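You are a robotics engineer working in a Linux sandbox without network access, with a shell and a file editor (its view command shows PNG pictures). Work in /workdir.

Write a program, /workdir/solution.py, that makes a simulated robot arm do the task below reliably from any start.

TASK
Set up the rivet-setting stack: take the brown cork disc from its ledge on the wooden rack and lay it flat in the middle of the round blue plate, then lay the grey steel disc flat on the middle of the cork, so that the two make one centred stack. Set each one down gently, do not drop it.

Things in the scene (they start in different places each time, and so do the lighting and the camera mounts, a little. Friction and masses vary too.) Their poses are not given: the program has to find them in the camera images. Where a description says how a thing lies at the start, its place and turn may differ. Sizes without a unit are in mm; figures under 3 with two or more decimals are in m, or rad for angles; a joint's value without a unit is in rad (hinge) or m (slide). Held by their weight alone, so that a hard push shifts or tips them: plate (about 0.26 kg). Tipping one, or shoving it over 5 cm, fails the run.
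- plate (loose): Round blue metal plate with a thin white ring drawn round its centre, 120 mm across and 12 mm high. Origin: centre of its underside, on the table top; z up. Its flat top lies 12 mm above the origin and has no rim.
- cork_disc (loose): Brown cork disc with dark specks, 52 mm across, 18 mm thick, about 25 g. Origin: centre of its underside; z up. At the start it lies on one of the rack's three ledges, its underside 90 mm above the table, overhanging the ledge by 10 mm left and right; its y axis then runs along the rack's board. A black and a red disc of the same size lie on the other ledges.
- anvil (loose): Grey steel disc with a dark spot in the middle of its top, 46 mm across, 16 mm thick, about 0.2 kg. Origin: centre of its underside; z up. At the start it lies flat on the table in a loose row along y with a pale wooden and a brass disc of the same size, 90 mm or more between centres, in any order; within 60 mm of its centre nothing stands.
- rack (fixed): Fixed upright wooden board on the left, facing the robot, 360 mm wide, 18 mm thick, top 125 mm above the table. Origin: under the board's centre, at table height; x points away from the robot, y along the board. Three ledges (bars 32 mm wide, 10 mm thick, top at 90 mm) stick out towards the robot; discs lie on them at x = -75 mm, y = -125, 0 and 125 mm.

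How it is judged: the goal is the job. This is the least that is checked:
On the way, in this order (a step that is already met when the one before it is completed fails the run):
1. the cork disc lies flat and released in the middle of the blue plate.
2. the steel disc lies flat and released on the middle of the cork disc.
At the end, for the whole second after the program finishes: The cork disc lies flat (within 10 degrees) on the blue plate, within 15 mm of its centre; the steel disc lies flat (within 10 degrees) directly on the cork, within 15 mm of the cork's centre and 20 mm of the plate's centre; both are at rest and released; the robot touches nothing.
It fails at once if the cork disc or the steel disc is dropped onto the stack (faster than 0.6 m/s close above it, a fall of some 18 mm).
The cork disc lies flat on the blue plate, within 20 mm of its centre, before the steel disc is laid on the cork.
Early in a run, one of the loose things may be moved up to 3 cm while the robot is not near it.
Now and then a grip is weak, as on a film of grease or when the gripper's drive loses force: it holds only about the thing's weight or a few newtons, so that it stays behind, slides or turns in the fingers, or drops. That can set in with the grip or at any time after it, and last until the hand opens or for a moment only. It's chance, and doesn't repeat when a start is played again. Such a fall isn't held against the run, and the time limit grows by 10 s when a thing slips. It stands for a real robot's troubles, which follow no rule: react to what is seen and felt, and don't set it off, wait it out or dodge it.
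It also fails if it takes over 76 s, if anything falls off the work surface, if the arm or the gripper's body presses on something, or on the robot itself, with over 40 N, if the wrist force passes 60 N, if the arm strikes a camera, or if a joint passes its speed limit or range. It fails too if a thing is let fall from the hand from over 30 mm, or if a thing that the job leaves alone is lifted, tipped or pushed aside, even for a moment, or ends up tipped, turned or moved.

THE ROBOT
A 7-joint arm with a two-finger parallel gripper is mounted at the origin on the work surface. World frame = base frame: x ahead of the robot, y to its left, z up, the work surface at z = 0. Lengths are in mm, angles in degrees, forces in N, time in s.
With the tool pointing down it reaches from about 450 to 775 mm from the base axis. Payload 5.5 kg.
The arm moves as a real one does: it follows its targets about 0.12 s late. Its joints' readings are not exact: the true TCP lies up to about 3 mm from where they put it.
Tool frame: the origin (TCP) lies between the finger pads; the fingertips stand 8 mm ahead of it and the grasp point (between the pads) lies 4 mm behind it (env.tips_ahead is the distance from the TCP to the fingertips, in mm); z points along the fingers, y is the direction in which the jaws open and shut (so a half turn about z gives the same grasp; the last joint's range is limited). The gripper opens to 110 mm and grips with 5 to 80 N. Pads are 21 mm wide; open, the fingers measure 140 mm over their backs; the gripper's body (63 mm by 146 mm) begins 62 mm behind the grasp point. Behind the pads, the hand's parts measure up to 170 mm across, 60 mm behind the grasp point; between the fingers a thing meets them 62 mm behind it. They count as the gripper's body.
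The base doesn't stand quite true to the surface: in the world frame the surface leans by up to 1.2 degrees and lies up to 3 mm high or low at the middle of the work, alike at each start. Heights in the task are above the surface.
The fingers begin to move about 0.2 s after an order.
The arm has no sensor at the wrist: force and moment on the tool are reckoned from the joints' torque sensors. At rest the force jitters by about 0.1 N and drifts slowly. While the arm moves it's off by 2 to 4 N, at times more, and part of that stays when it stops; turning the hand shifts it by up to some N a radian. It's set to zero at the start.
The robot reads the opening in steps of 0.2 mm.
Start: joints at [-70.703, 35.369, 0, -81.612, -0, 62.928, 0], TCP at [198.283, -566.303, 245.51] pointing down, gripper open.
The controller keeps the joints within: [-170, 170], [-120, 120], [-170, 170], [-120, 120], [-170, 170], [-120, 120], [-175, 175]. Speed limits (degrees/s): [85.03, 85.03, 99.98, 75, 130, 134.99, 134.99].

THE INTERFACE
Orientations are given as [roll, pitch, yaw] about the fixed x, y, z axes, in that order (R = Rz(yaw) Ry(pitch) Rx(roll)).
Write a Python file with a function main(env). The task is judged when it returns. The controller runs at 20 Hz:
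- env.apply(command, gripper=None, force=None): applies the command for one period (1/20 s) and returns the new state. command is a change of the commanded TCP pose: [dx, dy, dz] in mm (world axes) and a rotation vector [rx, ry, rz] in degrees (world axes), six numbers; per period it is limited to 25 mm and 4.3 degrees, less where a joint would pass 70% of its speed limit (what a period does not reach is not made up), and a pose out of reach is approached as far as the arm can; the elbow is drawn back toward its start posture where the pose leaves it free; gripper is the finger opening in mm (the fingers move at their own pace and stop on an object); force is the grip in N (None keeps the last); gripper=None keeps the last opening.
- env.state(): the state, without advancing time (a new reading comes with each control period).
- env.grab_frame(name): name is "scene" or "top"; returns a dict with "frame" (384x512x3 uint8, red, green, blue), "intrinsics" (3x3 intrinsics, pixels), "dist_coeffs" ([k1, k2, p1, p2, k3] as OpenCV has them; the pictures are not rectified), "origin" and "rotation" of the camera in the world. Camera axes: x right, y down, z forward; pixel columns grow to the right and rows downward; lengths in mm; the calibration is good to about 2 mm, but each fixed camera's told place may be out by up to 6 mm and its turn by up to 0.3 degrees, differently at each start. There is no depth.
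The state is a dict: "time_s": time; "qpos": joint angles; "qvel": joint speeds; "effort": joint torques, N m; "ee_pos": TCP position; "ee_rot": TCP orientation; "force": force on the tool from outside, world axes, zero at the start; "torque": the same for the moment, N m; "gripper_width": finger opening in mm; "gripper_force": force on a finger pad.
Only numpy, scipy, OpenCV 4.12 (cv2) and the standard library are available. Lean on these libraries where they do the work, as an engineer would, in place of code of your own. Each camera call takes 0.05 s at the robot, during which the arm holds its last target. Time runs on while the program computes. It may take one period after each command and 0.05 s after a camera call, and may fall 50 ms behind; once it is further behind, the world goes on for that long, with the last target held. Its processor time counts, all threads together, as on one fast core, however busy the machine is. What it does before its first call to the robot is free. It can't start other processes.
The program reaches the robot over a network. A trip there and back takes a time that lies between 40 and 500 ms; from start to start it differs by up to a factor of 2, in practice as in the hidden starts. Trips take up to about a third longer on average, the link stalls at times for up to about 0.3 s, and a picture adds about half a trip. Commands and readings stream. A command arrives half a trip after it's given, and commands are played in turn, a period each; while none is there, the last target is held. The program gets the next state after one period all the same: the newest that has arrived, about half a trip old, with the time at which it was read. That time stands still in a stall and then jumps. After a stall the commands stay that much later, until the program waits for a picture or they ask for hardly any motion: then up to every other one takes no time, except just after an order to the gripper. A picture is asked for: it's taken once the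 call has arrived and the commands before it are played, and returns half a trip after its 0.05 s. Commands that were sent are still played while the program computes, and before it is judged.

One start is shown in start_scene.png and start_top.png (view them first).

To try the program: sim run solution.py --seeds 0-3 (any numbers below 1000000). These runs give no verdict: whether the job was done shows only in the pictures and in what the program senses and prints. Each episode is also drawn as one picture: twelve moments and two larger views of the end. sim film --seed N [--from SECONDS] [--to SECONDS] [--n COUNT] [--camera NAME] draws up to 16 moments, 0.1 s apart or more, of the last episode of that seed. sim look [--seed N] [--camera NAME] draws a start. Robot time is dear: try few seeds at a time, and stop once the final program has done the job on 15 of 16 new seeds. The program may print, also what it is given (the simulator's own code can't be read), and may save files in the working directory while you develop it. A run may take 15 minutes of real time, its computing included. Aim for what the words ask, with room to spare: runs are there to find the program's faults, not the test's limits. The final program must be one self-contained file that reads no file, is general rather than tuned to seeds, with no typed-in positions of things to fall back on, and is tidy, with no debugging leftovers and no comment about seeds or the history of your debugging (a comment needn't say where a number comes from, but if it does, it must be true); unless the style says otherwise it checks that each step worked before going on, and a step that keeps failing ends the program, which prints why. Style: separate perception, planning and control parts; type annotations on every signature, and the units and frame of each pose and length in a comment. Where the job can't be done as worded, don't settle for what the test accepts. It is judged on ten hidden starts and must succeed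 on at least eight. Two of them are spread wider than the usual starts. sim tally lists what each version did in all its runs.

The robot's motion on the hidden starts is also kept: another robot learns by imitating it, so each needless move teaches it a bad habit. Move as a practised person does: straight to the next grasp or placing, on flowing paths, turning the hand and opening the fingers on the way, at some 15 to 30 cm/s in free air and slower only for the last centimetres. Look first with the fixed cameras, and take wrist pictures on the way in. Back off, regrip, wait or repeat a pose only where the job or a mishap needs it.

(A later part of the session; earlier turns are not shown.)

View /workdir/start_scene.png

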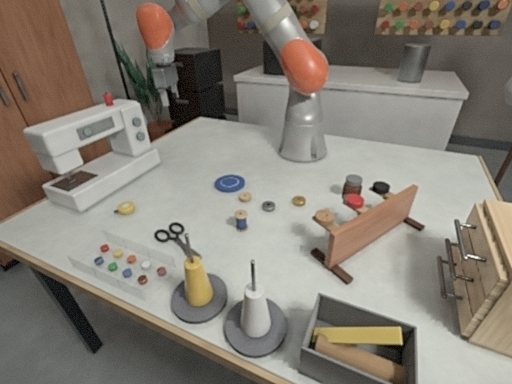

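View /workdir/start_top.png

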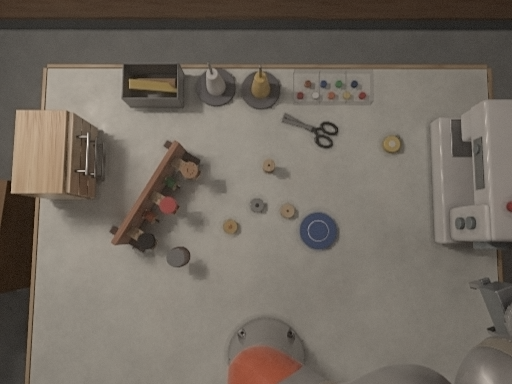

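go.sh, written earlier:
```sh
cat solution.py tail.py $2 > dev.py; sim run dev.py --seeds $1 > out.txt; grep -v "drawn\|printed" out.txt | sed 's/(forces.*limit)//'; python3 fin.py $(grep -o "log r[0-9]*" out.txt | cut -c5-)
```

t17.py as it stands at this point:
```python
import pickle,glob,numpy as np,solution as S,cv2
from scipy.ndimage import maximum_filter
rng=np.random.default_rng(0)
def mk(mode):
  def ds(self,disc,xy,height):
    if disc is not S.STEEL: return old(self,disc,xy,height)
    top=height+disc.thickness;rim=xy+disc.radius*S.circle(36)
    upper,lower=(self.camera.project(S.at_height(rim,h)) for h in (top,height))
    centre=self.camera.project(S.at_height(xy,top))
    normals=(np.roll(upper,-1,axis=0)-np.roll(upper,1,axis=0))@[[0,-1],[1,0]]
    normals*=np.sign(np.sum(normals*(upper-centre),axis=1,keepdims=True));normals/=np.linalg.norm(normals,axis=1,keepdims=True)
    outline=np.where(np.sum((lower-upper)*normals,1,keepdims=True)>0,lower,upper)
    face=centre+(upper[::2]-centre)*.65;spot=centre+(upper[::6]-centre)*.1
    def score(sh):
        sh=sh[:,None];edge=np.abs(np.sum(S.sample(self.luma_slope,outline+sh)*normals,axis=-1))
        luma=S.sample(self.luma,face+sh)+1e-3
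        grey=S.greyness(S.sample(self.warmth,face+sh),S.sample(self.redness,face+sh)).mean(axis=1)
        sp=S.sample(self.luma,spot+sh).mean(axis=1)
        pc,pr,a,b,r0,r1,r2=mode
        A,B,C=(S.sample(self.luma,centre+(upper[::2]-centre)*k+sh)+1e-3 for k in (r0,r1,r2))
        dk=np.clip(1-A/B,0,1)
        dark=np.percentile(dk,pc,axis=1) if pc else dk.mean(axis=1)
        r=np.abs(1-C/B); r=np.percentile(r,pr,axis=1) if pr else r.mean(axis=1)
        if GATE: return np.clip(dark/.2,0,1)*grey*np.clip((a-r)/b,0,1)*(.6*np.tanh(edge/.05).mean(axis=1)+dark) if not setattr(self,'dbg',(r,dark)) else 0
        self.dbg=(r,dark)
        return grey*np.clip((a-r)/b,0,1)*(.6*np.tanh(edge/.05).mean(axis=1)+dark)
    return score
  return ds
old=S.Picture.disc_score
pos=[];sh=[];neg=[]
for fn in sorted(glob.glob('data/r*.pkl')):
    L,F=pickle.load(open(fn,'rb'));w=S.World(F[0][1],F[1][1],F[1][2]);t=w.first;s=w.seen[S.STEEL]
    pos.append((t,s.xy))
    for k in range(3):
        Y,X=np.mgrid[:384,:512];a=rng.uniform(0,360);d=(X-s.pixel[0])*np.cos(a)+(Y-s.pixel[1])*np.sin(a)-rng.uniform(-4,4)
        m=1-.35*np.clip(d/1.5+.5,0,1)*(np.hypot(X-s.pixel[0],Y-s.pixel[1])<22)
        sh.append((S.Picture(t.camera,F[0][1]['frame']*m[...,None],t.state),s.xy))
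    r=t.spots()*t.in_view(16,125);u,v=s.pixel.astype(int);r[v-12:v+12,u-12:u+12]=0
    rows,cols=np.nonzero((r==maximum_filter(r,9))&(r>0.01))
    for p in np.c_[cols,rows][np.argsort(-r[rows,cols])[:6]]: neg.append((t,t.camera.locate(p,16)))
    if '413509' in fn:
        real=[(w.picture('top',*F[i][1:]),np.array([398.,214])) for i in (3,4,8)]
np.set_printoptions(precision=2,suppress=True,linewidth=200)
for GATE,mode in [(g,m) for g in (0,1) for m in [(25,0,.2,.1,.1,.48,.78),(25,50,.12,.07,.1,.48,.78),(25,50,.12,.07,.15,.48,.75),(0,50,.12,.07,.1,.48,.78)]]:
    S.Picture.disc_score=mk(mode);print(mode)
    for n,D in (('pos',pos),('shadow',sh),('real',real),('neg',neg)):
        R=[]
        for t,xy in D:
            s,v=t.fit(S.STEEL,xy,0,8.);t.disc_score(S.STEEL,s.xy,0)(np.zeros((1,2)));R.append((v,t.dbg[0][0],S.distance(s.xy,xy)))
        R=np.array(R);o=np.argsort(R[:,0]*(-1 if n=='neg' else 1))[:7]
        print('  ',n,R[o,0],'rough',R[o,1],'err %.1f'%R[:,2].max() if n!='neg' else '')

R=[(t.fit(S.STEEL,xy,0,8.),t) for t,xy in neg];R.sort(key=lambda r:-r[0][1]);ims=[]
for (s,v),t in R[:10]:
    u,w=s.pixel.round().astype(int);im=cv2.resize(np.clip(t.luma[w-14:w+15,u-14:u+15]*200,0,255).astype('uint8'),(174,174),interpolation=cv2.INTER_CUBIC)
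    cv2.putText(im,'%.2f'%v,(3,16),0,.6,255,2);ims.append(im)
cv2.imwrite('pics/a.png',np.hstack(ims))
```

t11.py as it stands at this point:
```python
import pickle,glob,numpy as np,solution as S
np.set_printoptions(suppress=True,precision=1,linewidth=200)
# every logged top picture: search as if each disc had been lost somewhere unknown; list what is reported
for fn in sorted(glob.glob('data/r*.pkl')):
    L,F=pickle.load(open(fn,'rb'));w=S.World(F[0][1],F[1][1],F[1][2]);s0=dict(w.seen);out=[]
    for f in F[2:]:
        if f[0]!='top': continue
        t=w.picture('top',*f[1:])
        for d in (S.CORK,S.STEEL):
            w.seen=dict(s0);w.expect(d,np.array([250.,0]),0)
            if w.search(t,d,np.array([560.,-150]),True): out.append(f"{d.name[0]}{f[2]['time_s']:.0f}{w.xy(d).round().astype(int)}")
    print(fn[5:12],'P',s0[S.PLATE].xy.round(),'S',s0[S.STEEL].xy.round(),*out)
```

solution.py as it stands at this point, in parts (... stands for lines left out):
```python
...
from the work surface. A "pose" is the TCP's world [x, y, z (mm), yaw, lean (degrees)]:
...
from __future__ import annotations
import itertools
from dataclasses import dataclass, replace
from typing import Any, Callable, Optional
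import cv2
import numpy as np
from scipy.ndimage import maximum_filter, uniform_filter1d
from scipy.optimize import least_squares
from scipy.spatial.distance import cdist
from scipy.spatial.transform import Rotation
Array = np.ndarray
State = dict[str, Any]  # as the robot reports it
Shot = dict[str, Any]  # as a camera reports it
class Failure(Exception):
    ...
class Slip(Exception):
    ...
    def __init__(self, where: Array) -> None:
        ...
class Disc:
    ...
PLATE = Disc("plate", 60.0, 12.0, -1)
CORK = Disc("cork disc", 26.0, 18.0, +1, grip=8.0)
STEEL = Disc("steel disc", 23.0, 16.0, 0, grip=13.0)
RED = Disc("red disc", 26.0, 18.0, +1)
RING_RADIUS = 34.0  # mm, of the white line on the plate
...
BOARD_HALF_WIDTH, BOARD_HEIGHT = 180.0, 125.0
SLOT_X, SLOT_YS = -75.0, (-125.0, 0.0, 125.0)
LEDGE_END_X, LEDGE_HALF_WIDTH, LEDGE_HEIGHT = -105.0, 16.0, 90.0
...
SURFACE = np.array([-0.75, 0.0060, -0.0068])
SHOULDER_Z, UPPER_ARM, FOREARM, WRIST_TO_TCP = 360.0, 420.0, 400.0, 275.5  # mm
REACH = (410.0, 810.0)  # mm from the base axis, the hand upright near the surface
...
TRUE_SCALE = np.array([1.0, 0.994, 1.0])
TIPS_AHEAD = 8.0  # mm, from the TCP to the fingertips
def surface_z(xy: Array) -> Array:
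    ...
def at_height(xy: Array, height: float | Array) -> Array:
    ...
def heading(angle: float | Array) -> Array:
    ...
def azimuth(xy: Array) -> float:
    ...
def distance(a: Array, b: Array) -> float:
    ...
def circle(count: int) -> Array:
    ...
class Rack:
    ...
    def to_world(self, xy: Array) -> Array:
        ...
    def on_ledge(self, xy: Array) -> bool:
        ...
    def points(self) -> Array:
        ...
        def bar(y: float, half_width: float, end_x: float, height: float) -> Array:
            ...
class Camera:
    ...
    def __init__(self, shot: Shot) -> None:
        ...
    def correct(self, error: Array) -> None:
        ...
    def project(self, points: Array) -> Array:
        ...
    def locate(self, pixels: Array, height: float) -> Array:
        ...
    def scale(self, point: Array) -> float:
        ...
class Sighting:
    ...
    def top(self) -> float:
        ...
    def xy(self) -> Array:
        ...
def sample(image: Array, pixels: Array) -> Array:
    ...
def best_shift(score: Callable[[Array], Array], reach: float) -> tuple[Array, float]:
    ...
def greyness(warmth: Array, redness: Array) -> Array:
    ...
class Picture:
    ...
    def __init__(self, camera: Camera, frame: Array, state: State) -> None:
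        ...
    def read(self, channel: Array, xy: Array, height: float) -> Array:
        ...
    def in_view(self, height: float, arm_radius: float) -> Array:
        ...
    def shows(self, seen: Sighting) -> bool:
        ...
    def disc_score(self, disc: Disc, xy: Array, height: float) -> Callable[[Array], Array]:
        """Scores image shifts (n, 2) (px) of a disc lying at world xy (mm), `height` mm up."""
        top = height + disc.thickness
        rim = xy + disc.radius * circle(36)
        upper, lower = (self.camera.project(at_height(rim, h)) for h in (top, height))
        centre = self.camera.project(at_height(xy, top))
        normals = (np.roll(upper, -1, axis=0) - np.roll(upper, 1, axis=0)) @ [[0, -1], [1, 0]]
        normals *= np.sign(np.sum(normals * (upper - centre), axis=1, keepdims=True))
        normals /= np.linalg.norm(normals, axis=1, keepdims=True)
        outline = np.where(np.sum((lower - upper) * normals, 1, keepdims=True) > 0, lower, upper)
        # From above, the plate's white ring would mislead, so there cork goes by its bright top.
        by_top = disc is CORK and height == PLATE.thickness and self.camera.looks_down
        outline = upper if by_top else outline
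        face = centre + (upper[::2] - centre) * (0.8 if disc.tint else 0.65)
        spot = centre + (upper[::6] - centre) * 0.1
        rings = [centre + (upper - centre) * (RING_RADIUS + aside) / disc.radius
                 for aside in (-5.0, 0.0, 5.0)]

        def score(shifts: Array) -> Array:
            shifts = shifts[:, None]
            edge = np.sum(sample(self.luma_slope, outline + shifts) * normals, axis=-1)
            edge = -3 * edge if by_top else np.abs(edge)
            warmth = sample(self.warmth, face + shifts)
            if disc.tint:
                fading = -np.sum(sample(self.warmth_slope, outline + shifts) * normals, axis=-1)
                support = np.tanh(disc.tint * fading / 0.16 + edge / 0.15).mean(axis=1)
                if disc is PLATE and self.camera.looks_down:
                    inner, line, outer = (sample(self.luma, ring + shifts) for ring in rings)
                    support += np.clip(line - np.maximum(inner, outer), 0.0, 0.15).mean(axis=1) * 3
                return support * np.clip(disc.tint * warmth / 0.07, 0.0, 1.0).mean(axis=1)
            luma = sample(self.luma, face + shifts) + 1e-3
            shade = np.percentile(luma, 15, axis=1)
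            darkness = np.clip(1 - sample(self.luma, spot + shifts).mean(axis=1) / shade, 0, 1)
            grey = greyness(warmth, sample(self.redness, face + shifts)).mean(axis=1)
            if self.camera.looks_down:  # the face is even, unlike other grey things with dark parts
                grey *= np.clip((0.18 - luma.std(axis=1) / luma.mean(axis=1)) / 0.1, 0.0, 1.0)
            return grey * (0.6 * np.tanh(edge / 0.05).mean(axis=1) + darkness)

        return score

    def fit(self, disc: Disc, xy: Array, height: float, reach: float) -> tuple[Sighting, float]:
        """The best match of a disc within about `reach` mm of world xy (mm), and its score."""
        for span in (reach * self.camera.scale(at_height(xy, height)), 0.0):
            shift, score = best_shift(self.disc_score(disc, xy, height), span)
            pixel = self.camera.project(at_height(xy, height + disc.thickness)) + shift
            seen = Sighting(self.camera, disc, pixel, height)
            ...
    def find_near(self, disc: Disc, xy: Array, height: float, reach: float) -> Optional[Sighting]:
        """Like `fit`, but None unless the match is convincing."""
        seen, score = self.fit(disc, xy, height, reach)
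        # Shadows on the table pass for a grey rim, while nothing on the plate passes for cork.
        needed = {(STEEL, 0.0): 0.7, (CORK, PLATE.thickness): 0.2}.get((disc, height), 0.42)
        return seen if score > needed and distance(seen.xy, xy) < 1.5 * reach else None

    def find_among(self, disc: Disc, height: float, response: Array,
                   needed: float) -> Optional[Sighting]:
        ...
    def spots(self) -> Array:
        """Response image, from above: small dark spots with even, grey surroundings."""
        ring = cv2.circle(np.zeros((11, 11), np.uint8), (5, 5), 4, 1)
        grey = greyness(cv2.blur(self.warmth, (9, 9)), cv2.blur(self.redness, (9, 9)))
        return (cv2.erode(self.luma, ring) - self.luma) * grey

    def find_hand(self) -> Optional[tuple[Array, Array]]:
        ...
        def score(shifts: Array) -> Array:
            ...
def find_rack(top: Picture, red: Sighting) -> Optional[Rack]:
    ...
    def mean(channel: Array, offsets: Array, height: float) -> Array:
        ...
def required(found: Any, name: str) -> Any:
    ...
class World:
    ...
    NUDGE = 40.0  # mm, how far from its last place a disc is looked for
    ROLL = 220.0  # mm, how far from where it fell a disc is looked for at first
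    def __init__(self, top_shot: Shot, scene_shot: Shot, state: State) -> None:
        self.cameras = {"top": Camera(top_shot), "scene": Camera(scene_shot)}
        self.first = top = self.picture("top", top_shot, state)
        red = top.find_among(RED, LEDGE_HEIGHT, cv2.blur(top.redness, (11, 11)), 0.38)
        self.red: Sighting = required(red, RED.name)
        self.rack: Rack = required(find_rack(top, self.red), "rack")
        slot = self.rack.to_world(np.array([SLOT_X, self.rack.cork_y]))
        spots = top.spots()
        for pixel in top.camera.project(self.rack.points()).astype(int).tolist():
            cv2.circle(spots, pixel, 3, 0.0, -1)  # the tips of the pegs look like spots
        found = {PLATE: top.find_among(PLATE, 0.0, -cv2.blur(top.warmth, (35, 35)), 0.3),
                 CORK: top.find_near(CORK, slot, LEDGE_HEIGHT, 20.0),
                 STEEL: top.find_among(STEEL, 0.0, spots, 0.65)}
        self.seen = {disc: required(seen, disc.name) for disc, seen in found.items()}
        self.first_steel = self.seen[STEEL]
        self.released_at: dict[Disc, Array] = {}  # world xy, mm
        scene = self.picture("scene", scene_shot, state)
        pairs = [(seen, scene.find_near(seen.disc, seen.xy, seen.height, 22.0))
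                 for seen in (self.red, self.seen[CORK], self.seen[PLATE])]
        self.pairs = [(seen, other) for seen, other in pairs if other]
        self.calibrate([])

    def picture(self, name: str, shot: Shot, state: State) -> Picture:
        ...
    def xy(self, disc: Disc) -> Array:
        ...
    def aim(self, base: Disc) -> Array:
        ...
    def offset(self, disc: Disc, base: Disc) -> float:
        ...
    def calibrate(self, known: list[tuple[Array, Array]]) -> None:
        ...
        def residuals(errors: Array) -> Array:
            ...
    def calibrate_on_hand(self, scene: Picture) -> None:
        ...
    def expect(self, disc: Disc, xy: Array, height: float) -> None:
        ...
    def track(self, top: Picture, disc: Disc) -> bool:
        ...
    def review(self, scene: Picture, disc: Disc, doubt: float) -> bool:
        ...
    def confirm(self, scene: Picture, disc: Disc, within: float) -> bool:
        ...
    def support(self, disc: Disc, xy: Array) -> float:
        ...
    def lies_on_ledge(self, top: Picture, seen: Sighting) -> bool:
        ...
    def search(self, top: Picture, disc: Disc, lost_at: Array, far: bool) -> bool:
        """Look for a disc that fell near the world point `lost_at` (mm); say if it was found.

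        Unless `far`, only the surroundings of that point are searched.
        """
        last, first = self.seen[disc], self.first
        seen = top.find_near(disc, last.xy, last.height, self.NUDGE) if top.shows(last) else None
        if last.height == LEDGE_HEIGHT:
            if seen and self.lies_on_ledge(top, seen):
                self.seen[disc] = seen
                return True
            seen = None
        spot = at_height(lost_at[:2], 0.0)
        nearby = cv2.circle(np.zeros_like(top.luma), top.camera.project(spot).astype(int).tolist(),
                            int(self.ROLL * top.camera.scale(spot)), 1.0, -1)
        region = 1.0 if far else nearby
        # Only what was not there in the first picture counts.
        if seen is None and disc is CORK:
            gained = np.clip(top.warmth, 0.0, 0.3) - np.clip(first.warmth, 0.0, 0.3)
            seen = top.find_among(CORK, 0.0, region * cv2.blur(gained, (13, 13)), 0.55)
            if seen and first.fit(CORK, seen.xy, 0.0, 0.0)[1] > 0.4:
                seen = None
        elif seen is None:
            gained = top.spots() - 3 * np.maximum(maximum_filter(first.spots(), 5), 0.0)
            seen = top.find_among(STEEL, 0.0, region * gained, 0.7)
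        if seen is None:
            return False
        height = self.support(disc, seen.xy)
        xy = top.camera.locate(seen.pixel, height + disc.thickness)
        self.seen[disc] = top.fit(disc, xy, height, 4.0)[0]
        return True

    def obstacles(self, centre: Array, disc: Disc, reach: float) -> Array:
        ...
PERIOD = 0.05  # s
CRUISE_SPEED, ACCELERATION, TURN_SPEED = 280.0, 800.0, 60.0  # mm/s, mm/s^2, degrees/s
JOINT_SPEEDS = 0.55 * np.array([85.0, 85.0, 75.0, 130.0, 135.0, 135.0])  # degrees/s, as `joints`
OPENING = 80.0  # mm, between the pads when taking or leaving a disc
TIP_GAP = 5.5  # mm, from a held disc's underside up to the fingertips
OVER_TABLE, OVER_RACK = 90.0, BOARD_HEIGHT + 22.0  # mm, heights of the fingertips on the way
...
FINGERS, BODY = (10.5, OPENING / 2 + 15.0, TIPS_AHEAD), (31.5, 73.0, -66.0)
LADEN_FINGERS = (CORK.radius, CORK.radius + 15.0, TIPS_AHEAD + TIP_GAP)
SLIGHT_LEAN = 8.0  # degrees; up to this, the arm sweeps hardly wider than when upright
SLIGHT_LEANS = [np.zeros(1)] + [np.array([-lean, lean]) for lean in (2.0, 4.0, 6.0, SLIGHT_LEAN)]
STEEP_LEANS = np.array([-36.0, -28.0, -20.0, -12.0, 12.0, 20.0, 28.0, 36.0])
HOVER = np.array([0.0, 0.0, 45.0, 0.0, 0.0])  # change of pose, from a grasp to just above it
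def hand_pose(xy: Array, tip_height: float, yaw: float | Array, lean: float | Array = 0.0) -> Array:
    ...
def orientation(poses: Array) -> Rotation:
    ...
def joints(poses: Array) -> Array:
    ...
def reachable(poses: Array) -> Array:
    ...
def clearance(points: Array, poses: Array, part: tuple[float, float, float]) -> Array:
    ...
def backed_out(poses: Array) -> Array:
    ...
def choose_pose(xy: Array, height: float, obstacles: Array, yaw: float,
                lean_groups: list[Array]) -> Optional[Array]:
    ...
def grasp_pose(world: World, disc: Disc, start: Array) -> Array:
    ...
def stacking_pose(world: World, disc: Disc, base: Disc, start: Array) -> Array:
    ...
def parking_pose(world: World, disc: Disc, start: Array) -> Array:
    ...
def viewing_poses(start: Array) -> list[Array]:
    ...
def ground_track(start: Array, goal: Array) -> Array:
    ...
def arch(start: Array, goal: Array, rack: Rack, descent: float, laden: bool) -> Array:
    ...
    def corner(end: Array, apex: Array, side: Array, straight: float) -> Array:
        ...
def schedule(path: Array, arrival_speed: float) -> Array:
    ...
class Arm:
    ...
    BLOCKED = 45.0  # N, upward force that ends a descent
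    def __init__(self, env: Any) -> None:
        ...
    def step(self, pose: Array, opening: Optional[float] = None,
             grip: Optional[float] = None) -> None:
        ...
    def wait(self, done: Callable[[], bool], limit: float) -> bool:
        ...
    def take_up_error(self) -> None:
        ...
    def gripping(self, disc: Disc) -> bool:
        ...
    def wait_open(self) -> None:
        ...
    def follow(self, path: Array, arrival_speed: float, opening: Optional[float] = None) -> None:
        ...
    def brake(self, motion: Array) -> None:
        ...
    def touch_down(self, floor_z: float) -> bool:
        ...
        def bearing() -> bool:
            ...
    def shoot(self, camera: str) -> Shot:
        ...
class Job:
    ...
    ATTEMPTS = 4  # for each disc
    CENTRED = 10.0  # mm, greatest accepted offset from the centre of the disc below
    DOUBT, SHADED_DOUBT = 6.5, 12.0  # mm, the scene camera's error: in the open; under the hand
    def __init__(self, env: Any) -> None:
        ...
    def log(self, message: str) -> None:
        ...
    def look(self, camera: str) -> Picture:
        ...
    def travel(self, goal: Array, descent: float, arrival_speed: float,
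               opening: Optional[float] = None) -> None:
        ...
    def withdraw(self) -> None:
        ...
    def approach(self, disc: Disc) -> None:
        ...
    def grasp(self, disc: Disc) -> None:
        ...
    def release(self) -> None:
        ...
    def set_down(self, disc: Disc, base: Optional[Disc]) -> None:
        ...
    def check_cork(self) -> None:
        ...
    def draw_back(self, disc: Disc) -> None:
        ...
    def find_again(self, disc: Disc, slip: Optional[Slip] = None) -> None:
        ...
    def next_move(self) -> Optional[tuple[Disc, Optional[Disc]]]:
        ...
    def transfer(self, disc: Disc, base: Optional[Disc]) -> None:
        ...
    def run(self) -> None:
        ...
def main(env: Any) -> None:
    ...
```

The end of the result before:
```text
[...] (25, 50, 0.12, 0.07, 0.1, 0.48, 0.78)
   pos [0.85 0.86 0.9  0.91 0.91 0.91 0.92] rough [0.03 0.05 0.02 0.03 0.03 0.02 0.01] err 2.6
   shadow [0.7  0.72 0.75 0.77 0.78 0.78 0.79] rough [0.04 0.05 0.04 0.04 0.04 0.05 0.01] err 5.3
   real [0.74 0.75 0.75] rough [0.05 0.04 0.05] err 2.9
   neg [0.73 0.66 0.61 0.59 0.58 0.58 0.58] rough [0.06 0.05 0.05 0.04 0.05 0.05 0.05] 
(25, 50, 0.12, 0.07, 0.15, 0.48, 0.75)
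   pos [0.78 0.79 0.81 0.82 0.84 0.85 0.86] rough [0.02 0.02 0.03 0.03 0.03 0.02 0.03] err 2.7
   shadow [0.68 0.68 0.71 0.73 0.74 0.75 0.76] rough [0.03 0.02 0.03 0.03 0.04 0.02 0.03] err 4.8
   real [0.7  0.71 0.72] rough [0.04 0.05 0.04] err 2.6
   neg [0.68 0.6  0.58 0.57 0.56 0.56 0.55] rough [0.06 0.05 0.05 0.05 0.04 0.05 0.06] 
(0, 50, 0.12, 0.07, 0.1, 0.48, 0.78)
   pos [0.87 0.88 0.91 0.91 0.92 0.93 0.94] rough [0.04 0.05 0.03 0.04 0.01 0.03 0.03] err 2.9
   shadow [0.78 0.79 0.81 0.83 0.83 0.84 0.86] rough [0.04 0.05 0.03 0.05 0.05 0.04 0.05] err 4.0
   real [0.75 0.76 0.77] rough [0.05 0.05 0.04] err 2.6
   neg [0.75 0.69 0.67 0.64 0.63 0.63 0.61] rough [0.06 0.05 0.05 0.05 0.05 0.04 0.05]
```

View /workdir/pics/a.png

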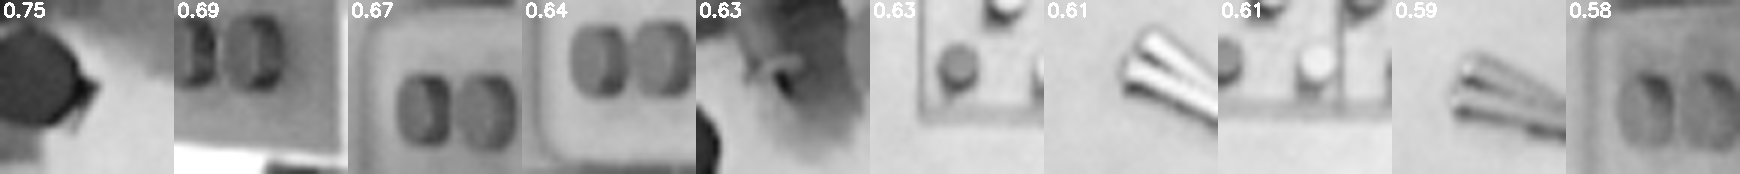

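```bash
cd /workdir && python3 - <<'E'
s=open('t17.py').read()
s=s.replace("np.clip(dark/.2,0,1)","np.clip(np.percentile(dk,GATE[0],axis=1)/GATE[1],0,1)")
i=s.index("for GATE,mode in");j=s.index("\n",i)
s=s[:i]+"for GATE,mode in [(g,m) for g in ((0,.12),(10,.2),(20,.3)) for m in [(0,0,.16,.1,.1,.48,.78),(0,0,.16,.1,.13,.45,.75),(0,50,.12,.08,.13,.45,.75)]]:"+s[j:]
s=s.replace("print(mode)","print(GATE,mode)")
open('t17.py','w').write(s)
E
python3 t17.py
```

```text
(0, 0.12) (0, 0, 0.16, 0.1, 0.1, 0.48, 0.78)
   pos [0.88 0.88 0.91 0.91 0.92 0.93 0.94] rough [0.05 0.06 0.03 0.04 0.02 0.03 0.04] err 2.9
   shadow [0.54 0.55 0.59 0.66 0.72 0.74 0.75] rough [0.1  0.11 0.09 0.09 0.07 0.08 0.08] err 6.7
   real [0.75 0.75 0.77] rough [0.04 0.06 0.05] err 2.6
   neg [0.61 0.57 0.54 0.53 0.52 0.51 0.51] rough [0.06 0.06 0.08 0.06 0.06 0.06 0.08] 
(0, 0.12) (0, 0, 0.16, 0.1, 0.13, 0.45, 0.75)
   pos [0.84 0.84 0.88 0.89 0.89 0.89 0.9 ] rough [0.05 0.05 0.05 0.03 0.02 0.06 0.06] err 4.2
   shadow [0.33 0.41 0.43 0.46 0.46 0.49 0.55] rough [0.12 0.11 0.11 0.12 0.11 0.11 0.11] err 5.4
   real [0.73 0.73 0.74] rough [0.06 0.05 0.06] err 2.6
   neg [0.53 0.53 0.5  0.49 0.48 0.47 0.47] rough [0.06 0.07 0.07 0.06 0.09 0.06 0.06] 
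(0, 0.12) (0, 50, 0.12, 0.08, 0.13, 0.45, 0.75)
   pos [0.83 0.84 0.88 0.88 0.89 0.89 0.89] rough [0.04 0.04 0.04 0.03 0.02 0.01 0.03] err 3.3
   shadow [0.74 0.75 0.77 0.77 0.78 0.79 0.8 ] rough [0.04 0.03 0.04 0.02 0.03 0.04 0.04] err 4.7
   real [0.71 0.72 0.74] rough [0.04 0.04 0.04] err 2.8
   neg [0.6  0.54 0.53 0.53 0.49 0.49 0.49] rough [0.04 0.04 0.05 0.06 0.05 0.04 0.04] 
(10, 0.2) (0, 0, 0.16, 0.1, 0.1, 0.48, 0.78)
   pos [0.88 0.88 0.91 0.91 0.92 0.93 0.94] rough [0.05 0.06 0.03 0.04 0.02 0.03 0.04] err 2.9
   shadow [0.54 0.55 0.59 0.66 0.69 0.72 0.74] rough [0.1  0.11 0.09 0.09 0.05 0.07 0.08] err 6.7
   real [0.75 0.75 0.77] rough [0.04 0.06 0.05] err 2.6
   neg [0.61 0.57 0.54 0.53 0.52 0.51 0.51] rough [0.06 0.06 0.08 0.06 0.06 0.06 0.08] 
(10, 0.2) (0, 0, 0.16, 0.1, 0.13, 0.45, 0.75)
   pos [0.84 0.84 0.88 0.89 0.89 0.89 0.9 ] rough [0.05 0.05 0.05 0.03 0.02 0.06 0.06] err 4.2
   shadow [0.33 0.41 0.43 0.46 0.46 0.49 0.55] rough [0.12 0.11 0.11 0.12 0.11 0.11 0.11] err 5.4
   real [0.73 0.73 0.74] rough [0.06 0.05 0.06] err 2.6
   neg [0.52 0.52 0.5  0.48 0.47 0.47 0.46] rough [0.06 0.07 0.07 0.09 0.06 0.06 0.05] 
(10, 0.2) (0, 50, 0.12, 0.08, 0.13, 0.45, 0.75)
   pos [0.83 0.84 0.88 0.88 0.89 0.89 0.89] rough [0.04 0.04 0.04 0.03 0.02 0.01 0.03] err 3.3
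   shadow [0.64 0.74 0.77 0.77 0.78 0.79 0.8 ] rough [0.02 0.04 0.04 0.02 0.03 0.04 0.04] err 4.7
   real [0.71 0.72 0.74] rough [0.04 0.04 0.04] err 2.8
   neg [0.6  0.55 0.53 0.53 0.5  0.49 0.49] rough [0.04 0.05 0.05 0.06 0.04 0.05 0.04] 
(20, 0.3) (0, 0, 0.16, 0.1, 0.1, 0.48, 0.78)
   pos [0.88 0.88 0.91 0.91 0.92 0.93 0.94] rough [0.05 0.06 0.03 0.04 0.02 0.03 0.04] err 2.9
   shadow [0.51 0.54 0.55 0.59 0.66 0.72 0.74] rough [0.05 0.1  0.11 0.09 0.09 0.07 0.08] err 6.7
   real [0.75 0.75 0.77] rough [0.04 0.06 0.05] err 2.6
   neg [0.54 0.52 0.5  0.5  0.49 0.48 0.48] rough [0.08 0.06 0.06 0.06 0.06 0.06 0.04] 
(20, 0.3) (0, 0, 0.16, 0.1, 0.13, 0.45, 0.75)
   pos [0.84 0.84 0.88 0.89 0.89 0.89 0.9 ] rough [0.05 0.05 0.05 0.03 0.02 0.06 0.06] err 4.2
   shadow [0.33 0.41 0.43 0.46 0.46 0.49 0.52] rough [0.12 0.11 0.11 0.12 0.11 0.11 0.05] err 5.4
   real [0.71 0.73 0.73] rough [0.04 0.06 0.05] err 2.6
   neg [0.48 0.47 0.44 0.44 0.43 0.43 0.42] rough [0.09 0.06 0.05 0.08 0.08 0.06 0.05] 
(20, 0.3) (0, 50, 0.12, 0.08, 0.13, 0.45, 0.75)
   pos [0.83 0.84 0.88 0.88 0.89 0.89 0.89] rough [0.04 0.04 0.04 0.03 0.02 0.01 0.03] err 3.3
   shadow [0.5  0.74 0.77 0.77 0.78 0.79 0.8 ] rough [0.03 0.04 0.02 0.04 0.03 0.04 0.04] err 4.7
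   real [0.71 0.71 0.72] rough [0.03 0.04 0.04] err 2.8
   neg [0.6  0.55 0.53 0.53 0.53 0.48 0.46] rough [0.04 0.05 0.05 0.06 0.03 0.04 0.03]
```

```bash
cd /workdir && python3 - <<'E'
s=open('t17.py').read()
s=s.replace("*(.6*np.tanh(edge/.05).mean(axis=1)+dark) if not","*(GATE[2]*np.tanh(edge/.05).mean(axis=1)+GATE[3]*dark) if not")
i=s.index("for GATE,mode in");j=s.index("\n",i)
s=s[:i]+"for GATE,mode in [(g,m) for g in ((0,.12,.6,1),(0,.12,.45,1.5),(0,.12,.3,1.8)) for m in [(0,50,.13,.08,.1,.47,.77),(0,50,.13,.08,.15,.47,.75)]]:"+s[j:]
s=s.replace("'err %.1f'%R[:,2].max()","'err %.1f %.1f'%(R[:,2].max(),R[:,2].mean())")
open('t17.py','w').write(s)
E
python3 t17.py
```

```text
(0, 0.12, 0.6, 1) (0, 50, 0.13, 0.08, 0.1, 0.47, 0.77)
   pos [0.87 0.88 0.91 0.91 0.92 0.92 0.94] rough [0.05 0.05 0.02 0.04 0.01 0.04 0.03] err 2.9 0.3
   shadow [0.78 0.78 0.81 0.83 0.83 0.84 0.85] rough [0.04 0.05 0.02 0.04 0.05 0.04 0.05] err 4.6 1.0
   real [0.75 0.75 0.77] rough [0.05 0.05 0.04] err 3.5 3.1
   neg [0.68 0.66 0.65 0.64 0.63 0.63 0.61] rough [0.05 0.05 0.05 0.04 0.04 0.05 0.05] 
(0, 0.12, 0.6, 1) (0, 50, 0.13, 0.08, 0.15, 0.47, 0.75)
   pos [0.82 0.83 0.86 0.87 0.87 0.87 0.88] rough [0.04 0.04 0.03 0.05 0.01 0.02 0.03] err 3.8 0.9
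   shadow [0.74 0.74 0.75 0.77 0.79 0.8  0.8 ] rough [0.02 0.05 0.02 0.04 0.04 0.03 0.04] err 5.0 1.2
   real [0.72 0.73 0.73] rough [0.04 0.05 0.04] err 2.6 2.6
   neg [0.66 0.63 0.62 0.62 0.6  0.6  0.59] rough [0.05 0.05 0.05 0.05 0.04 0.04 0.05] 
(0, 0.12, 0.45, 1.5) (0, 50, 0.13, 0.08, 0.1, 0.47, 0.77)
   pos [0.98 1.02 1.03 1.03 1.05 1.06 1.12] rough [0.03 0.04 0.02 0.03 0.04 0.01 0.03] err 2.6 0.6
   shadow [0.82 0.91 0.92 0.95 0.96 0.96 0.97] rough [0.04 0.04 0.02 0.04 0.02 0.03 0.04] err 3.8 1.0
   real [0.85 0.85 0.88] rough [0.04 0.04 0.02] err 4.1 2.8
   neg [0.84 0.82 0.82 0.78 0.77 0.76 0.74] rough [0.05 0.05 0.05 0.04 0.06 0.05 0.05] 
(0, 0.12, 0.45, 1.5) (0, 50, 0.13, 0.08, 0.15, 0.47, 0.75)
   pos [0.91 0.95 0.96 0.97 0.99 1.01 1.05] rough [0.02 0.03 0.02 0.02 0.01 0.03 0.02] err 2.9 1.1
   shadow [0.77 0.85 0.85 0.89 0.9  0.91 0.91] rough [0.02 0.02 0.03 0.03 0.03 0.04 0.02] err 3.8 1.3
   real [0.8  0.81 0.84] rough [0.03 0.04 0.04] err 4.1 3.1
   neg [0.82 0.8  0.75 0.75 0.73 0.72 0.71] rough [0.05 0.05 0.05 0.05 0.05 0.05 0.05] 
(0, 0.12, 0.3, 1.8) (0, 50, 0.13, 0.08, 0.1, 0.47, 0.77)
   pos [0.97 1.05 1.08 1.09 1.1  1.1  1.17] rough [0.03 0.01 0.03 0.03 0.03 0.01 0.03] err 2.1 1.0
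   shadow [0.8  0.95 0.97 0.97 1.   1.   1.03] rough [0.04 0.02 0.02 0.04 0.03 0.04 0.04] err 3.8 1.2
   real [0.88 0.88 0.95] rough [0.03 0.02 0.02] err 3.7 2.8
   neg [0.9  0.9  0.89 0.84 0.84 0.83 0.82] rough [0.05 0.05 0.05 0.06 0.04 0.05 0.06] 
(0, 0.12, 0.3, 1.8) (0, 50, 0.13, 0.08, 0.15, 0.47, 0.75)
   pos [0.9  0.98 1.   1.01 1.02 1.04 1.09] rough [0.01 0.02 0.02 0.02 0.01 0.03 0.01] err 2.9 1.3
   shadow [0.75 0.87 0.89 0.91 0.93 0.93 0.95] rough [0.02 0.02 0.02 0.01 0.01 0.04 0.03] err 3.6 1.5
   real [0.82 0.84 0.89] rough [0.01 0.02 0.03] err 4.1 3.8
   neg [0.89 0.88 0.81 0.8  0.8  0.78 0.77] rough [0.05 0.05 0.05 0.05 0.05 0.05 0.05]
```

```bash
cd /workdir && cat ed.py - > e1.py <<'E'
rep('''        face = centre + (upper[::2] - centre) * (0.8 if disc.tint else 0.65)
        spot = centre + (upper[::6] - centre) * 0.1
''','''        face, spot, round_spot, near_rim = (
            centre + (upper[::2] - centre) * share
            for share in (0.8 if disc.tint else 0.65, 0.12, 0.45, 0.75))
''')
between('''            luma = sample(self.luma, face + shifts) + 1e-3''','''            return grey * (0.6''','''            grey = greyness(warmth, sample(self.redness, face + shifts)).mean(axis=1)
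            middle, inner, outer = (sample(self.luma, ring + shifts) + 1e-3
                                    for ring in (spot, round_spot, near_rim))
            if self.camera.looks_down:
                # Along every radius a dark spot, then an even face: that holds in a shadow too.
                steps = np.clip(1 - middle / inner, 0.0, 1.0)
                uneven = np.median(np.abs(1 - outer / inner), axis=1)
                grey *= np.minimum(steps.min(axis=1) / 0.12, 1) * np.clip(1.5 - uneven / 0.08, 0, 1)
                darkness = steps.mean(axis=1)
            else:
                shade = np.percentile(sample(self.luma, face + shifts), 15, axis=1) + 1e-3
                darkness = np.clip(1 - middle.mean(axis=1) / shade, 0.0, 1.0)
''')
rep('''        needed = {(STEEL, 0.0): 0.7, (CORK, PLATE.thickness): 0.2}.get((disc, height), 0.42)
''','''        needed = {(STEEL, 0.0): 0.62 if self.camera.looks_down else 0.7,
                  (CORK, PLATE.thickness): 0.2}.get((disc, height), 0.42)
''')
rep("top.find_among(STEEL, 0.0, spots, 0.65)","top.find_among(STEEL, 0.0, spots, 0.6)")
rep("region * gained, 0.7)","region * gained, 0.64)")
open('solution.py','w').write(s)
E
cp solution.py prev.py; python3 t11.py > o_old.txt; python3 e1.py; python3 t11.py > o_new.txt; paste -d'\n' o_old.txt o_new.txt
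cat > t18.py <<'E'
import pickle,glob,numpy as np,solution as S,time
rng=np.random.default_rng(1);bad=0;n=0
for fn in sorted(glob.glob('data/r*.pkl')):
    L,F=pickle.load(open(fn,'rb'));w=S.World(F[0][1],F[1][1],F[1][2]);s0=w.seen
    for d in (S.STEEL,S.PLATE,S.CORK):
      for k in range(4):
        s=s0[d];Y,X=np.mgrid[:384,:512];a=rng.uniform(0,360);dd=(X-s.pixel[0])*np.cos(a)+(Y-s.pixel[1])*np.sin(a)-rng.uniform(-6,6)
        m=1-.35*np.clip(dd/1.5+.5,0,1)*(np.hypot(X-s.pixel[0],Y-s.pixel[1])<30)
        f=dict(F[0][1]);f['frame']=(f['frame']*m[...,None]).astype('uint8');n+=1
        try:
            v=S.World(f,F[1][1],F[1][2]);e=max(S.distance(v.xy(q),w.xy(q)) for q in s0)
            if e>4: print(fn,d.name,round(e,1));bad+=1
        except S.Failure as x: print(fn,d.name,x);bad+=1
print(bad,n)
E
python3 t18.py
```

```text
r378484 P [ 406. -120.] S [496. -17.] s9[519  -9] s17[ 403 -121]
r378484 P [ 406. -120.] S [496. -18.] s9[519  -9] s17[ 404 -121]
r381637 P [ 526. -149.] S [530.  83.] c11[ 518 -165]
r381637 P [ 526. -149.] S [527.  85.] c11[ 518 -165]
r382682 P [ 562. -341.] S [502. -58.] c12[ 553 -321]
r382682 P [ 562. -341.] S [502. -58.] c12[ 553 -321]
r387681 P [ 585. -316.] S [ 560. -168.] s5[ 557 -185] s9[ 557 -184] s17[ 589 -324]
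r387681 P [ 585. -316.] S [ 560. -168.] s5[ 557 -185] s9[ 556 -184] s17[ 588 -324]
r388564 P [ 361. -226.] S [494.  31.] c12[ 469 -157] c19[ 367 -245] s25[ 368 -248]
r388564 P [ 361. -226.] S [493.  31.] c12[ 469 -157] c19[ 367 -245] s25[ 368 -248]
r389038 P [ 563. -164.] S [556. 129.] c12[ 550 -185] s14[544 -45] s21[ 551 -187]
r389038 P [ 563. -164.] S [557. 129.] c12[ 550 -185] s14[544 -45] s21[ 552 -187]
r391619 P [ 593. -318.] S [523.  55.] c12[ 615 -331]
r391619 P [ 593. -318.] S [523.  55.] c12[ 615 -331]
r391988 P [ 557. -281.] S [394. 194.] c14[ 543 -256] s21[ 546 -261]
r391988 P [ 557. -281.] S [393. 194.] c14[ 543 -256] s21[ 546 -261]
r392539 P [ 541. -166.] S [504.  37.] c12[ 540 -133] c14[ 540 -133] s20[ 544 -135]
r392539 P [ 541. -166.] S [504.  37.] c12[ 540 -133] c14[ 540 -133] s20[ 545 -135]
r393049 P [ 377. -418.] S [465. 140.] s10[477 167] c19[ 377 -413] s26[ 375 -419]
r393049 P [ 377. -418.] S [466. 137.] s10[477 167] c19[ 377 -413] s26[ 374 -420]
r399210 P [ 522. -357.] S [422.  35.] c14[ 531 -341] c16[ 531 -340] c17[ 531 -340] c19[ 531 -340]
r399210 P [ 522. -357.] S [422.  35.] c14[ 531 -341] c16[ 531 -340] c17[ 531 -340] c19[ 531 -340]
r401246 P [ 372. -245.] S [569. 148.] c8[497 -75] c17[ 392 -231] s24[ 393 -234]
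r401246 P [ 372. -245.] S [569. 148.] c8[497 -75] c17[ 392 -231] s24[ 393 -233]
r402281 P [ 590. -143.] S [505. 181.] s9[520 178] c12[ 590 -140] s18[ 604 -164] s27[ 591 -143]
r402281 P [ 590. -143.] S [505. 181.] s9[520 179] c12[ 590 -140] s18[ 605 -165] s27[ 591 -144]
r406076 P [ 457. -250.] S [451.  45.] c10[ 435 -248]
r406076 P [ 457. -250.] S [451.  46.] c10[ 435 -248]
r412799 P [ 439. -402.] S [477. 168.] s10[462 173] c13[ 444 -404] s20[ 445 -413]
r412799 P [ 439. -402.] S [477. 169.] s10[462 173] c13[ 444 -404] s20[ 445 -410]
r413509 P [ 611. -251.] S [379. 215.] c14[ 615 -251] c16[ 615 -251]
r413509 P [ 611. -251.] S [379. 215.] s10[400 214] s12[400 214] c14[ 615 -251] c16[ 615 -251] s16[400 214]
r413603 P [ 379. -195.] S [483. -77.] c15[ 398 -188] s15[454 -47] s23[ 395 -194]
r413603 P [ 379. -195.] S [482. -77.] c15[ 398 -188] s15[454 -46] s23[ 396 -194]
r413991 P [ 475. -325.] S [559. 119.] c13[ 458 -330] s19[ 459 -315] s26[ 457 -340]
r413991 P [ 475. -325.] S [558. 119.] c13[ 458 -330] s19[ 459 -315] s26[ 457 -338]
r415212 P [ 510. -117.] S [462.  12.] s6[433  12] c12[ 515 -113]
r415212 P [ 510. -117.] S [461.  13.] s6[433  13] c12[ 515 -113]
r415903 P [ 505. -124.] S [437.  64.] s12[451  43] c15[509 -96] c15[509 -96] s17[452  44] s20[451  43] c22[ 504 -124] s29[ 504 -128]
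r415903 P [ 505. -124.] S [437.  63.] s12[451  43] c15[509 -96] c15[509 -96] s17[452  44] s20[452  44] c22[ 504 -124] s29[ 505 -127]
r418410 P [ 526. -367.] S [443. 194.] s9[429 206] c13[ 525 -363] s20[ 526 -366]
r418410 P [ 526. -367.] S [443. 194.] s9[429 206] c13[ 525 -363] s20[ 526 -369]
r418777 P [ 486. -321.] S [542. -74.] c12[ 473 -327]
r418777 P [ 486. -321.] S [542. -75.] c12[ 473 -327]
r419680 P [ 556. -314.] S [494.   3.] s6[509  20] s10[510  18] c13[ 559 -313] c17[ 557 -312] s17[443  -3] c19[ 559 -313] s25[ 561 -322]
r419680 P [ 556. -314.] S [494.   3.] s6[509  20] s10[509  21] c13[ 559 -313] c17[ 557 -312] s17[443  -3] c19[ 559 -313] s25[ 561 -319]
data/r382682.pkl cork disc 6.1
data/r391619.pkl cork disc 6.3
data/r413509.pkl steel disc 4.7
data/r413509.pkl steel disc 4.2
data/r413509.pkl steel disc 4.6
data/r413509.pkl cork disc 4.5
data/r419680.pkl steel disc the steel disc can't be found in the top picture
data/r419680.pkl steel disc the steel disc can't be found in the top picture
8 276
```

```bash
cd /workdir && cat > t19.py <<'E'
import pickle,numpy as np,solution as S,prev as P,cv2
ims=[]
for n in ('381637','393049','419680','413509'):
    L,F=pickle.load(open(f'data/r{n}.pkl','rb'));a=S.World(F[0][1],F[1][1],F[1][2]);b=P.World(F[0][1],F[1][1],F[1][2])
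    pa,pb=a.seen[S.STEEL].pixel,b.seen[P.STEEL].pixel;u,v=pa.round().astype(int)
    im=cv2.resize(np.clip(F[0][1]['frame'][v-14:v+15,u-14:u+15,::-1]*1.3,0,255).astype('uint8'),(435,435),interpolation=cv2.INTER_CUBIC)
    R=int(23*15*a.first.camera.scale(np.r_[a.xy(S.STEEL),16]))
    for p,c in((pa,(0,255,0)),(pb,(0,0,255))):
        q=((p-[u-14,v-14]+.5)*15).astype(int).tolist();cv2.circle(im,q,3,c,-1);cv2.circle(im,q,R,c,1)
    ims.append(im);t=a.first;print(n,t.fit(S.STEEL,a.xy(S.STEEL),0,0)[1],t.spots()[v-1:v+2,u-1:u+2].max(),t.warmth[v+4,u],t.redness[v+4,u])
    if n=='419680':
      rng=np.random.default_rng(0)
      for k in range(12):
        s=a.seen[S.STEEL];Y,X=np.mgrid[:384,:512];an=rng.uniform(0,360);dd=(X-s.pixel[0])*np.cos(an)+(Y-s.pixel[1])*np.sin(an)-rng.uniform(-6,6)
        m=1-.35*np.clip(dd/1.5+.5,0,1)*(np.hypot(X-s.pixel[0],Y-s.pixel[1])<30)
        p=S.Picture(t.camera,F[0][1]['frame']*m[...,None],t.state);r=p.spots()*p.in_view(16,125)
        pk=np.sort(r[(r==S.maximum_filter(r,9))])[::-1][:8]
        print(round(p.fit(S.STEEL,s.xy,0,8)[1],2),r[v-1:v+2,u-1:u+2].max().round(2),pk.round(2))
cv2.imwrite('pics/a.png',np.hstack(ims))
E
python3 t19.py
```

View /workdir/pics/a.png

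```text
381637 0.991995444518589 0.40495455 -0.029517114 -0.00011879206
393049 0.9833913259772835 0.34727705 -0.013435543 -0.0038816333
419680 0.8861296748027899 0.25742596 -0.012121379 0.013488948
0.87 0.17 [0.2  0.17 0.17 0.13 0.12 0.09 0.08 0.08]
0.89 0.17 [0.2  0.17 0.17 0.13 0.12 0.09 0.08 0.08]
0.82 0.26 [0.26 0.2  0.17 0.14 0.12 0.11 0.09 0.09]
0.82 0.11 [0.2  0.17 0.13 0.12 0.11 0.09 0.09 0.08]
0.83 0.26 [0.26 0.2  0.17 0.13 0.12 0.11 0.09 0.09]
0.84 0.17 [0.2  0.17 0.17 0.13 0.12 0.09 0.09 0.08]
0.84 0.17 [0.2  0.17 0.17 0.13 0.12 0.09 0.09 0.08]
0.86 0.17 [0.2  0.17 0.17 0.13 0.12 0.09 0.09 0.08]
0.86 0.13 [0.2  0.17 0.14 0.13 0.12 0.11 0.09 0.08]
0.91 0.17 [0.2  0.17 0.17 0.13 0.12 0.09 0.08 0.08]
0.88 0.17 [0.2  0.17 0.17 0.13 0.12 0.09 0.09 0.08]
0.76 0.06 [0.2  0.17 0.13 0.11 0.11 0.09 0.08 0.08]
413509 0.9091742118572885 0.38455757 -0.051452994 0.030539393
```

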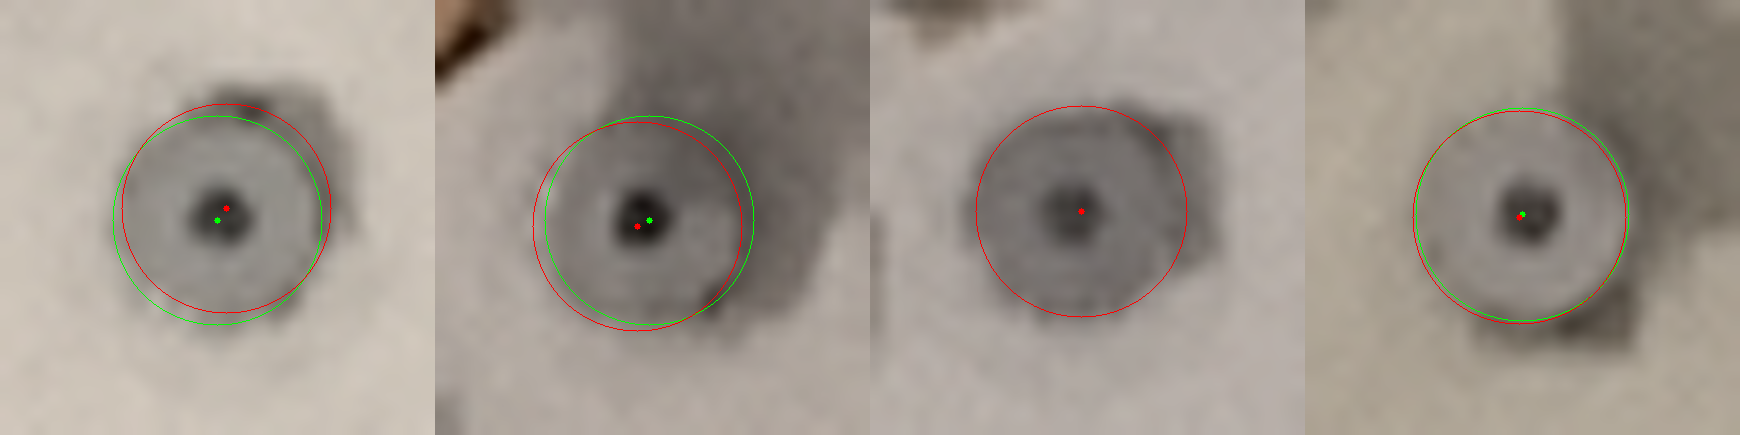

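```bash
cd /workdir && cat ed.py - > e1.py <<'E'
rep('''        return (cv2.erode(self.luma, ring) - self.luma) * grey
''','''        around = cv2.erode(self.luma, ring)
        return grey * (around - self.luma) / (around + 0.3)
''')
rep("[:5]]","[:8]]")
rep("small dark spots with even, grey surroundings","small dark spots with grey surroundings")
open('solution.py','w').write(s)
E
python3 e1.py; python3 t18.py; python3 t11.py > o2.txt; diff o2.txt o_new.txt; awk 'length>100' solution.py; sh go.sh 21
```

```text
data/r382682.pkl cork disc 6.1
data/r391619.pkl cork disc 6.3
data/r413509.pkl steel disc 4.7
data/r413509.pkl steel disc 4.2
data/r413509.pkl steel disc 4.6
data/r413509.pkl cork disc 4.5
data/r419680.pkl steel disc the steel disc can't be found in the top picture
7 276
seed 21: ran (24.69 s, 0.08 s of it while the program computed)
  peaks : {'wrist_N': 15.53, 'joint_speed': 0.48}
         rack 26 pairs 3 [ 611.5 -251. ] [408.3 312.2] [379.3 214.5]
         hand [-0.  -2.4]
         5.0 scn cork disc ok [ 0.2 -0.6] 0.51
         6.0 top plate ok [ 0. -0.] 1.27
         6.0 top steel disc ok [21.6 -2.1] 0.72
         touch True at [-0.7] cmd -1.0 F 8.3 pose [ 611.5 -253.4   29.1  205.8    0. ]
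      9.8 s  laid the cork disc on the plate
         10.3 top steel disc ok [-0.6  1.3] 0.72
         10.6 scn plate ok [-0.9 -0.7] 0.59
         10.6 scn cork disc ok [3.6 2.6] 0.81
         13.9 top plate ok [-0.7  0. ] 1.1
         13.9 top cork disc ok [ 3.3 -0.1] 0.96
         touch True at [-0.3] cmd -1.0 F 4.9 pose [ 611.5 -253.4   47.5  139.8    2. ]
     17.5 s  laid the steel disc on the cork disc
         18.8 scn steel disc NO [ 4.8 12.1] 0.7
         search steel disc False [ 611.5 -253.4] 30.0 0.7
         21.4 top plate ok [ 0. -0.] 1.09
         21.4 top steel disc ok [ 1.3 -2.6] 1.03
         search steel disc True [ 612.8 -256.1] 30.0 1.03
     21.4 s  the stack stands
         cork-plate [ 3.9 -0.1]
         log r413509
1 run
r413509 ring-plate [-1.3  0. ] steel-ring [ 3.8 -2.7] 4.7 1.0
```

```bash
cd /workdir && cat > t20.py <<'E'
import pickle,glob,numpy as np,solution as S,cv2
np.set_printoptions(suppress=True,precision=1)
ims=[]
for fn in sorted(glob.glob('data/r*.pkl')):
    L,F=pickle.load(open(fn,'rb'));w=S.World(F[0][1],F[1][1],F[1][2])
    if F[2][0]=='scene': w.calibrate_on_hand(w.picture('scene',*F[2][1:]))
    sc=[f for f in F if f[0]=='scene'][-1];xy=np.array(sc[2]['ee_pos'][:2])
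    if F[-1][0]!='top': continue
    t=w.picture('top',*F[-1][1:]).find_near(S.STEEL,xy,30.,15)
    if t is None: continue
    p=w.picture('scene',*sc[1:]);s,v=p.fit(S.STEEL,xy,30.,8.)
    print(fn,'top',t.xy-xy,'scene',s.xy-xy,round(v,2))
    e=p.camera.project(S.at_height(xy,46.));u,v=e.round().astype(int)
    im=cv2.resize(sc[1]['frame'][v-20:v+21,u-20:u+21,::-1],(287,287),interpolation=cv2.INTER_CUBIC)
    for q,c in((e,(0,255,0)),(s.pixel,(0,0,255))): cv2.circle(im,((q-[u-20,v-20]+.5)*7).astype(int).tolist(),2,c,-1)
    cv2.putText(im,fn[5:12],(3,16),0,.6,(0,0,255),2);ims.append(im)
while len(ims)%6: ims.append(ims[0]*0)
cv2.imwrite('pics/a.png',np.vstack([np.hstack(ims[i:i+6]) for i in range(0,len(ims),6)]))
E
python3 t20.py
```

View /workdir/pics/a.png

```text
data/r378484.pkl top [-2.5  0.6] scene [-4.1 -1.2] 0.66
data/r387681.pkl top [0.6 0.6] scene [ 0.6 -1.3] 0.77
data/r388564.pkl top [-0.6  1.9] scene [-3.1  2.7] 0.57
data/r389038.pkl top [-0.   1.3] scene [1.2 3.1] 0.95
data/r391988.pkl top [-2.7 -3.1] scene [-2.7 -0.3] 0.88
data/r392539.pkl top [-0.6  0.7] scene [-3.6 -0.5] 0.81
data/r393049.pkl top [-1.9 -2.6] scene [3.6 0.6] 0.73
data/r401246.pkl top [1.9 3.2] scene [-1.1  2.1] 0.57
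data/r402281.pkl top [-2.   5.1] scene [-3.   7.2] 0.61
data/r412799.pkl top [ 1.3 -0. ] scene [ 2.3 -1.1] 0.64
data/r413509.pkl top [ 3.2 -3.4] scene [ 6.3 10.8] 0.7
data/r413603.pkl top [-0.7  1.3] scene [-6.6 -1. ] 0.56
data/r413991.pkl top [-0.7 -4.6] scene [-2.2 -2.5] 0.64
data/r415903.pkl top [ 0.6 -3.2] scene [-1.1 -0.6] 0.79
data/r418410.pkl top [-2.   2.6] scene [-1.2 -1. ] 0.57
data/r419680.pkl top [-2.6  0.6] scene [-0.8  1.9] 0.82
```

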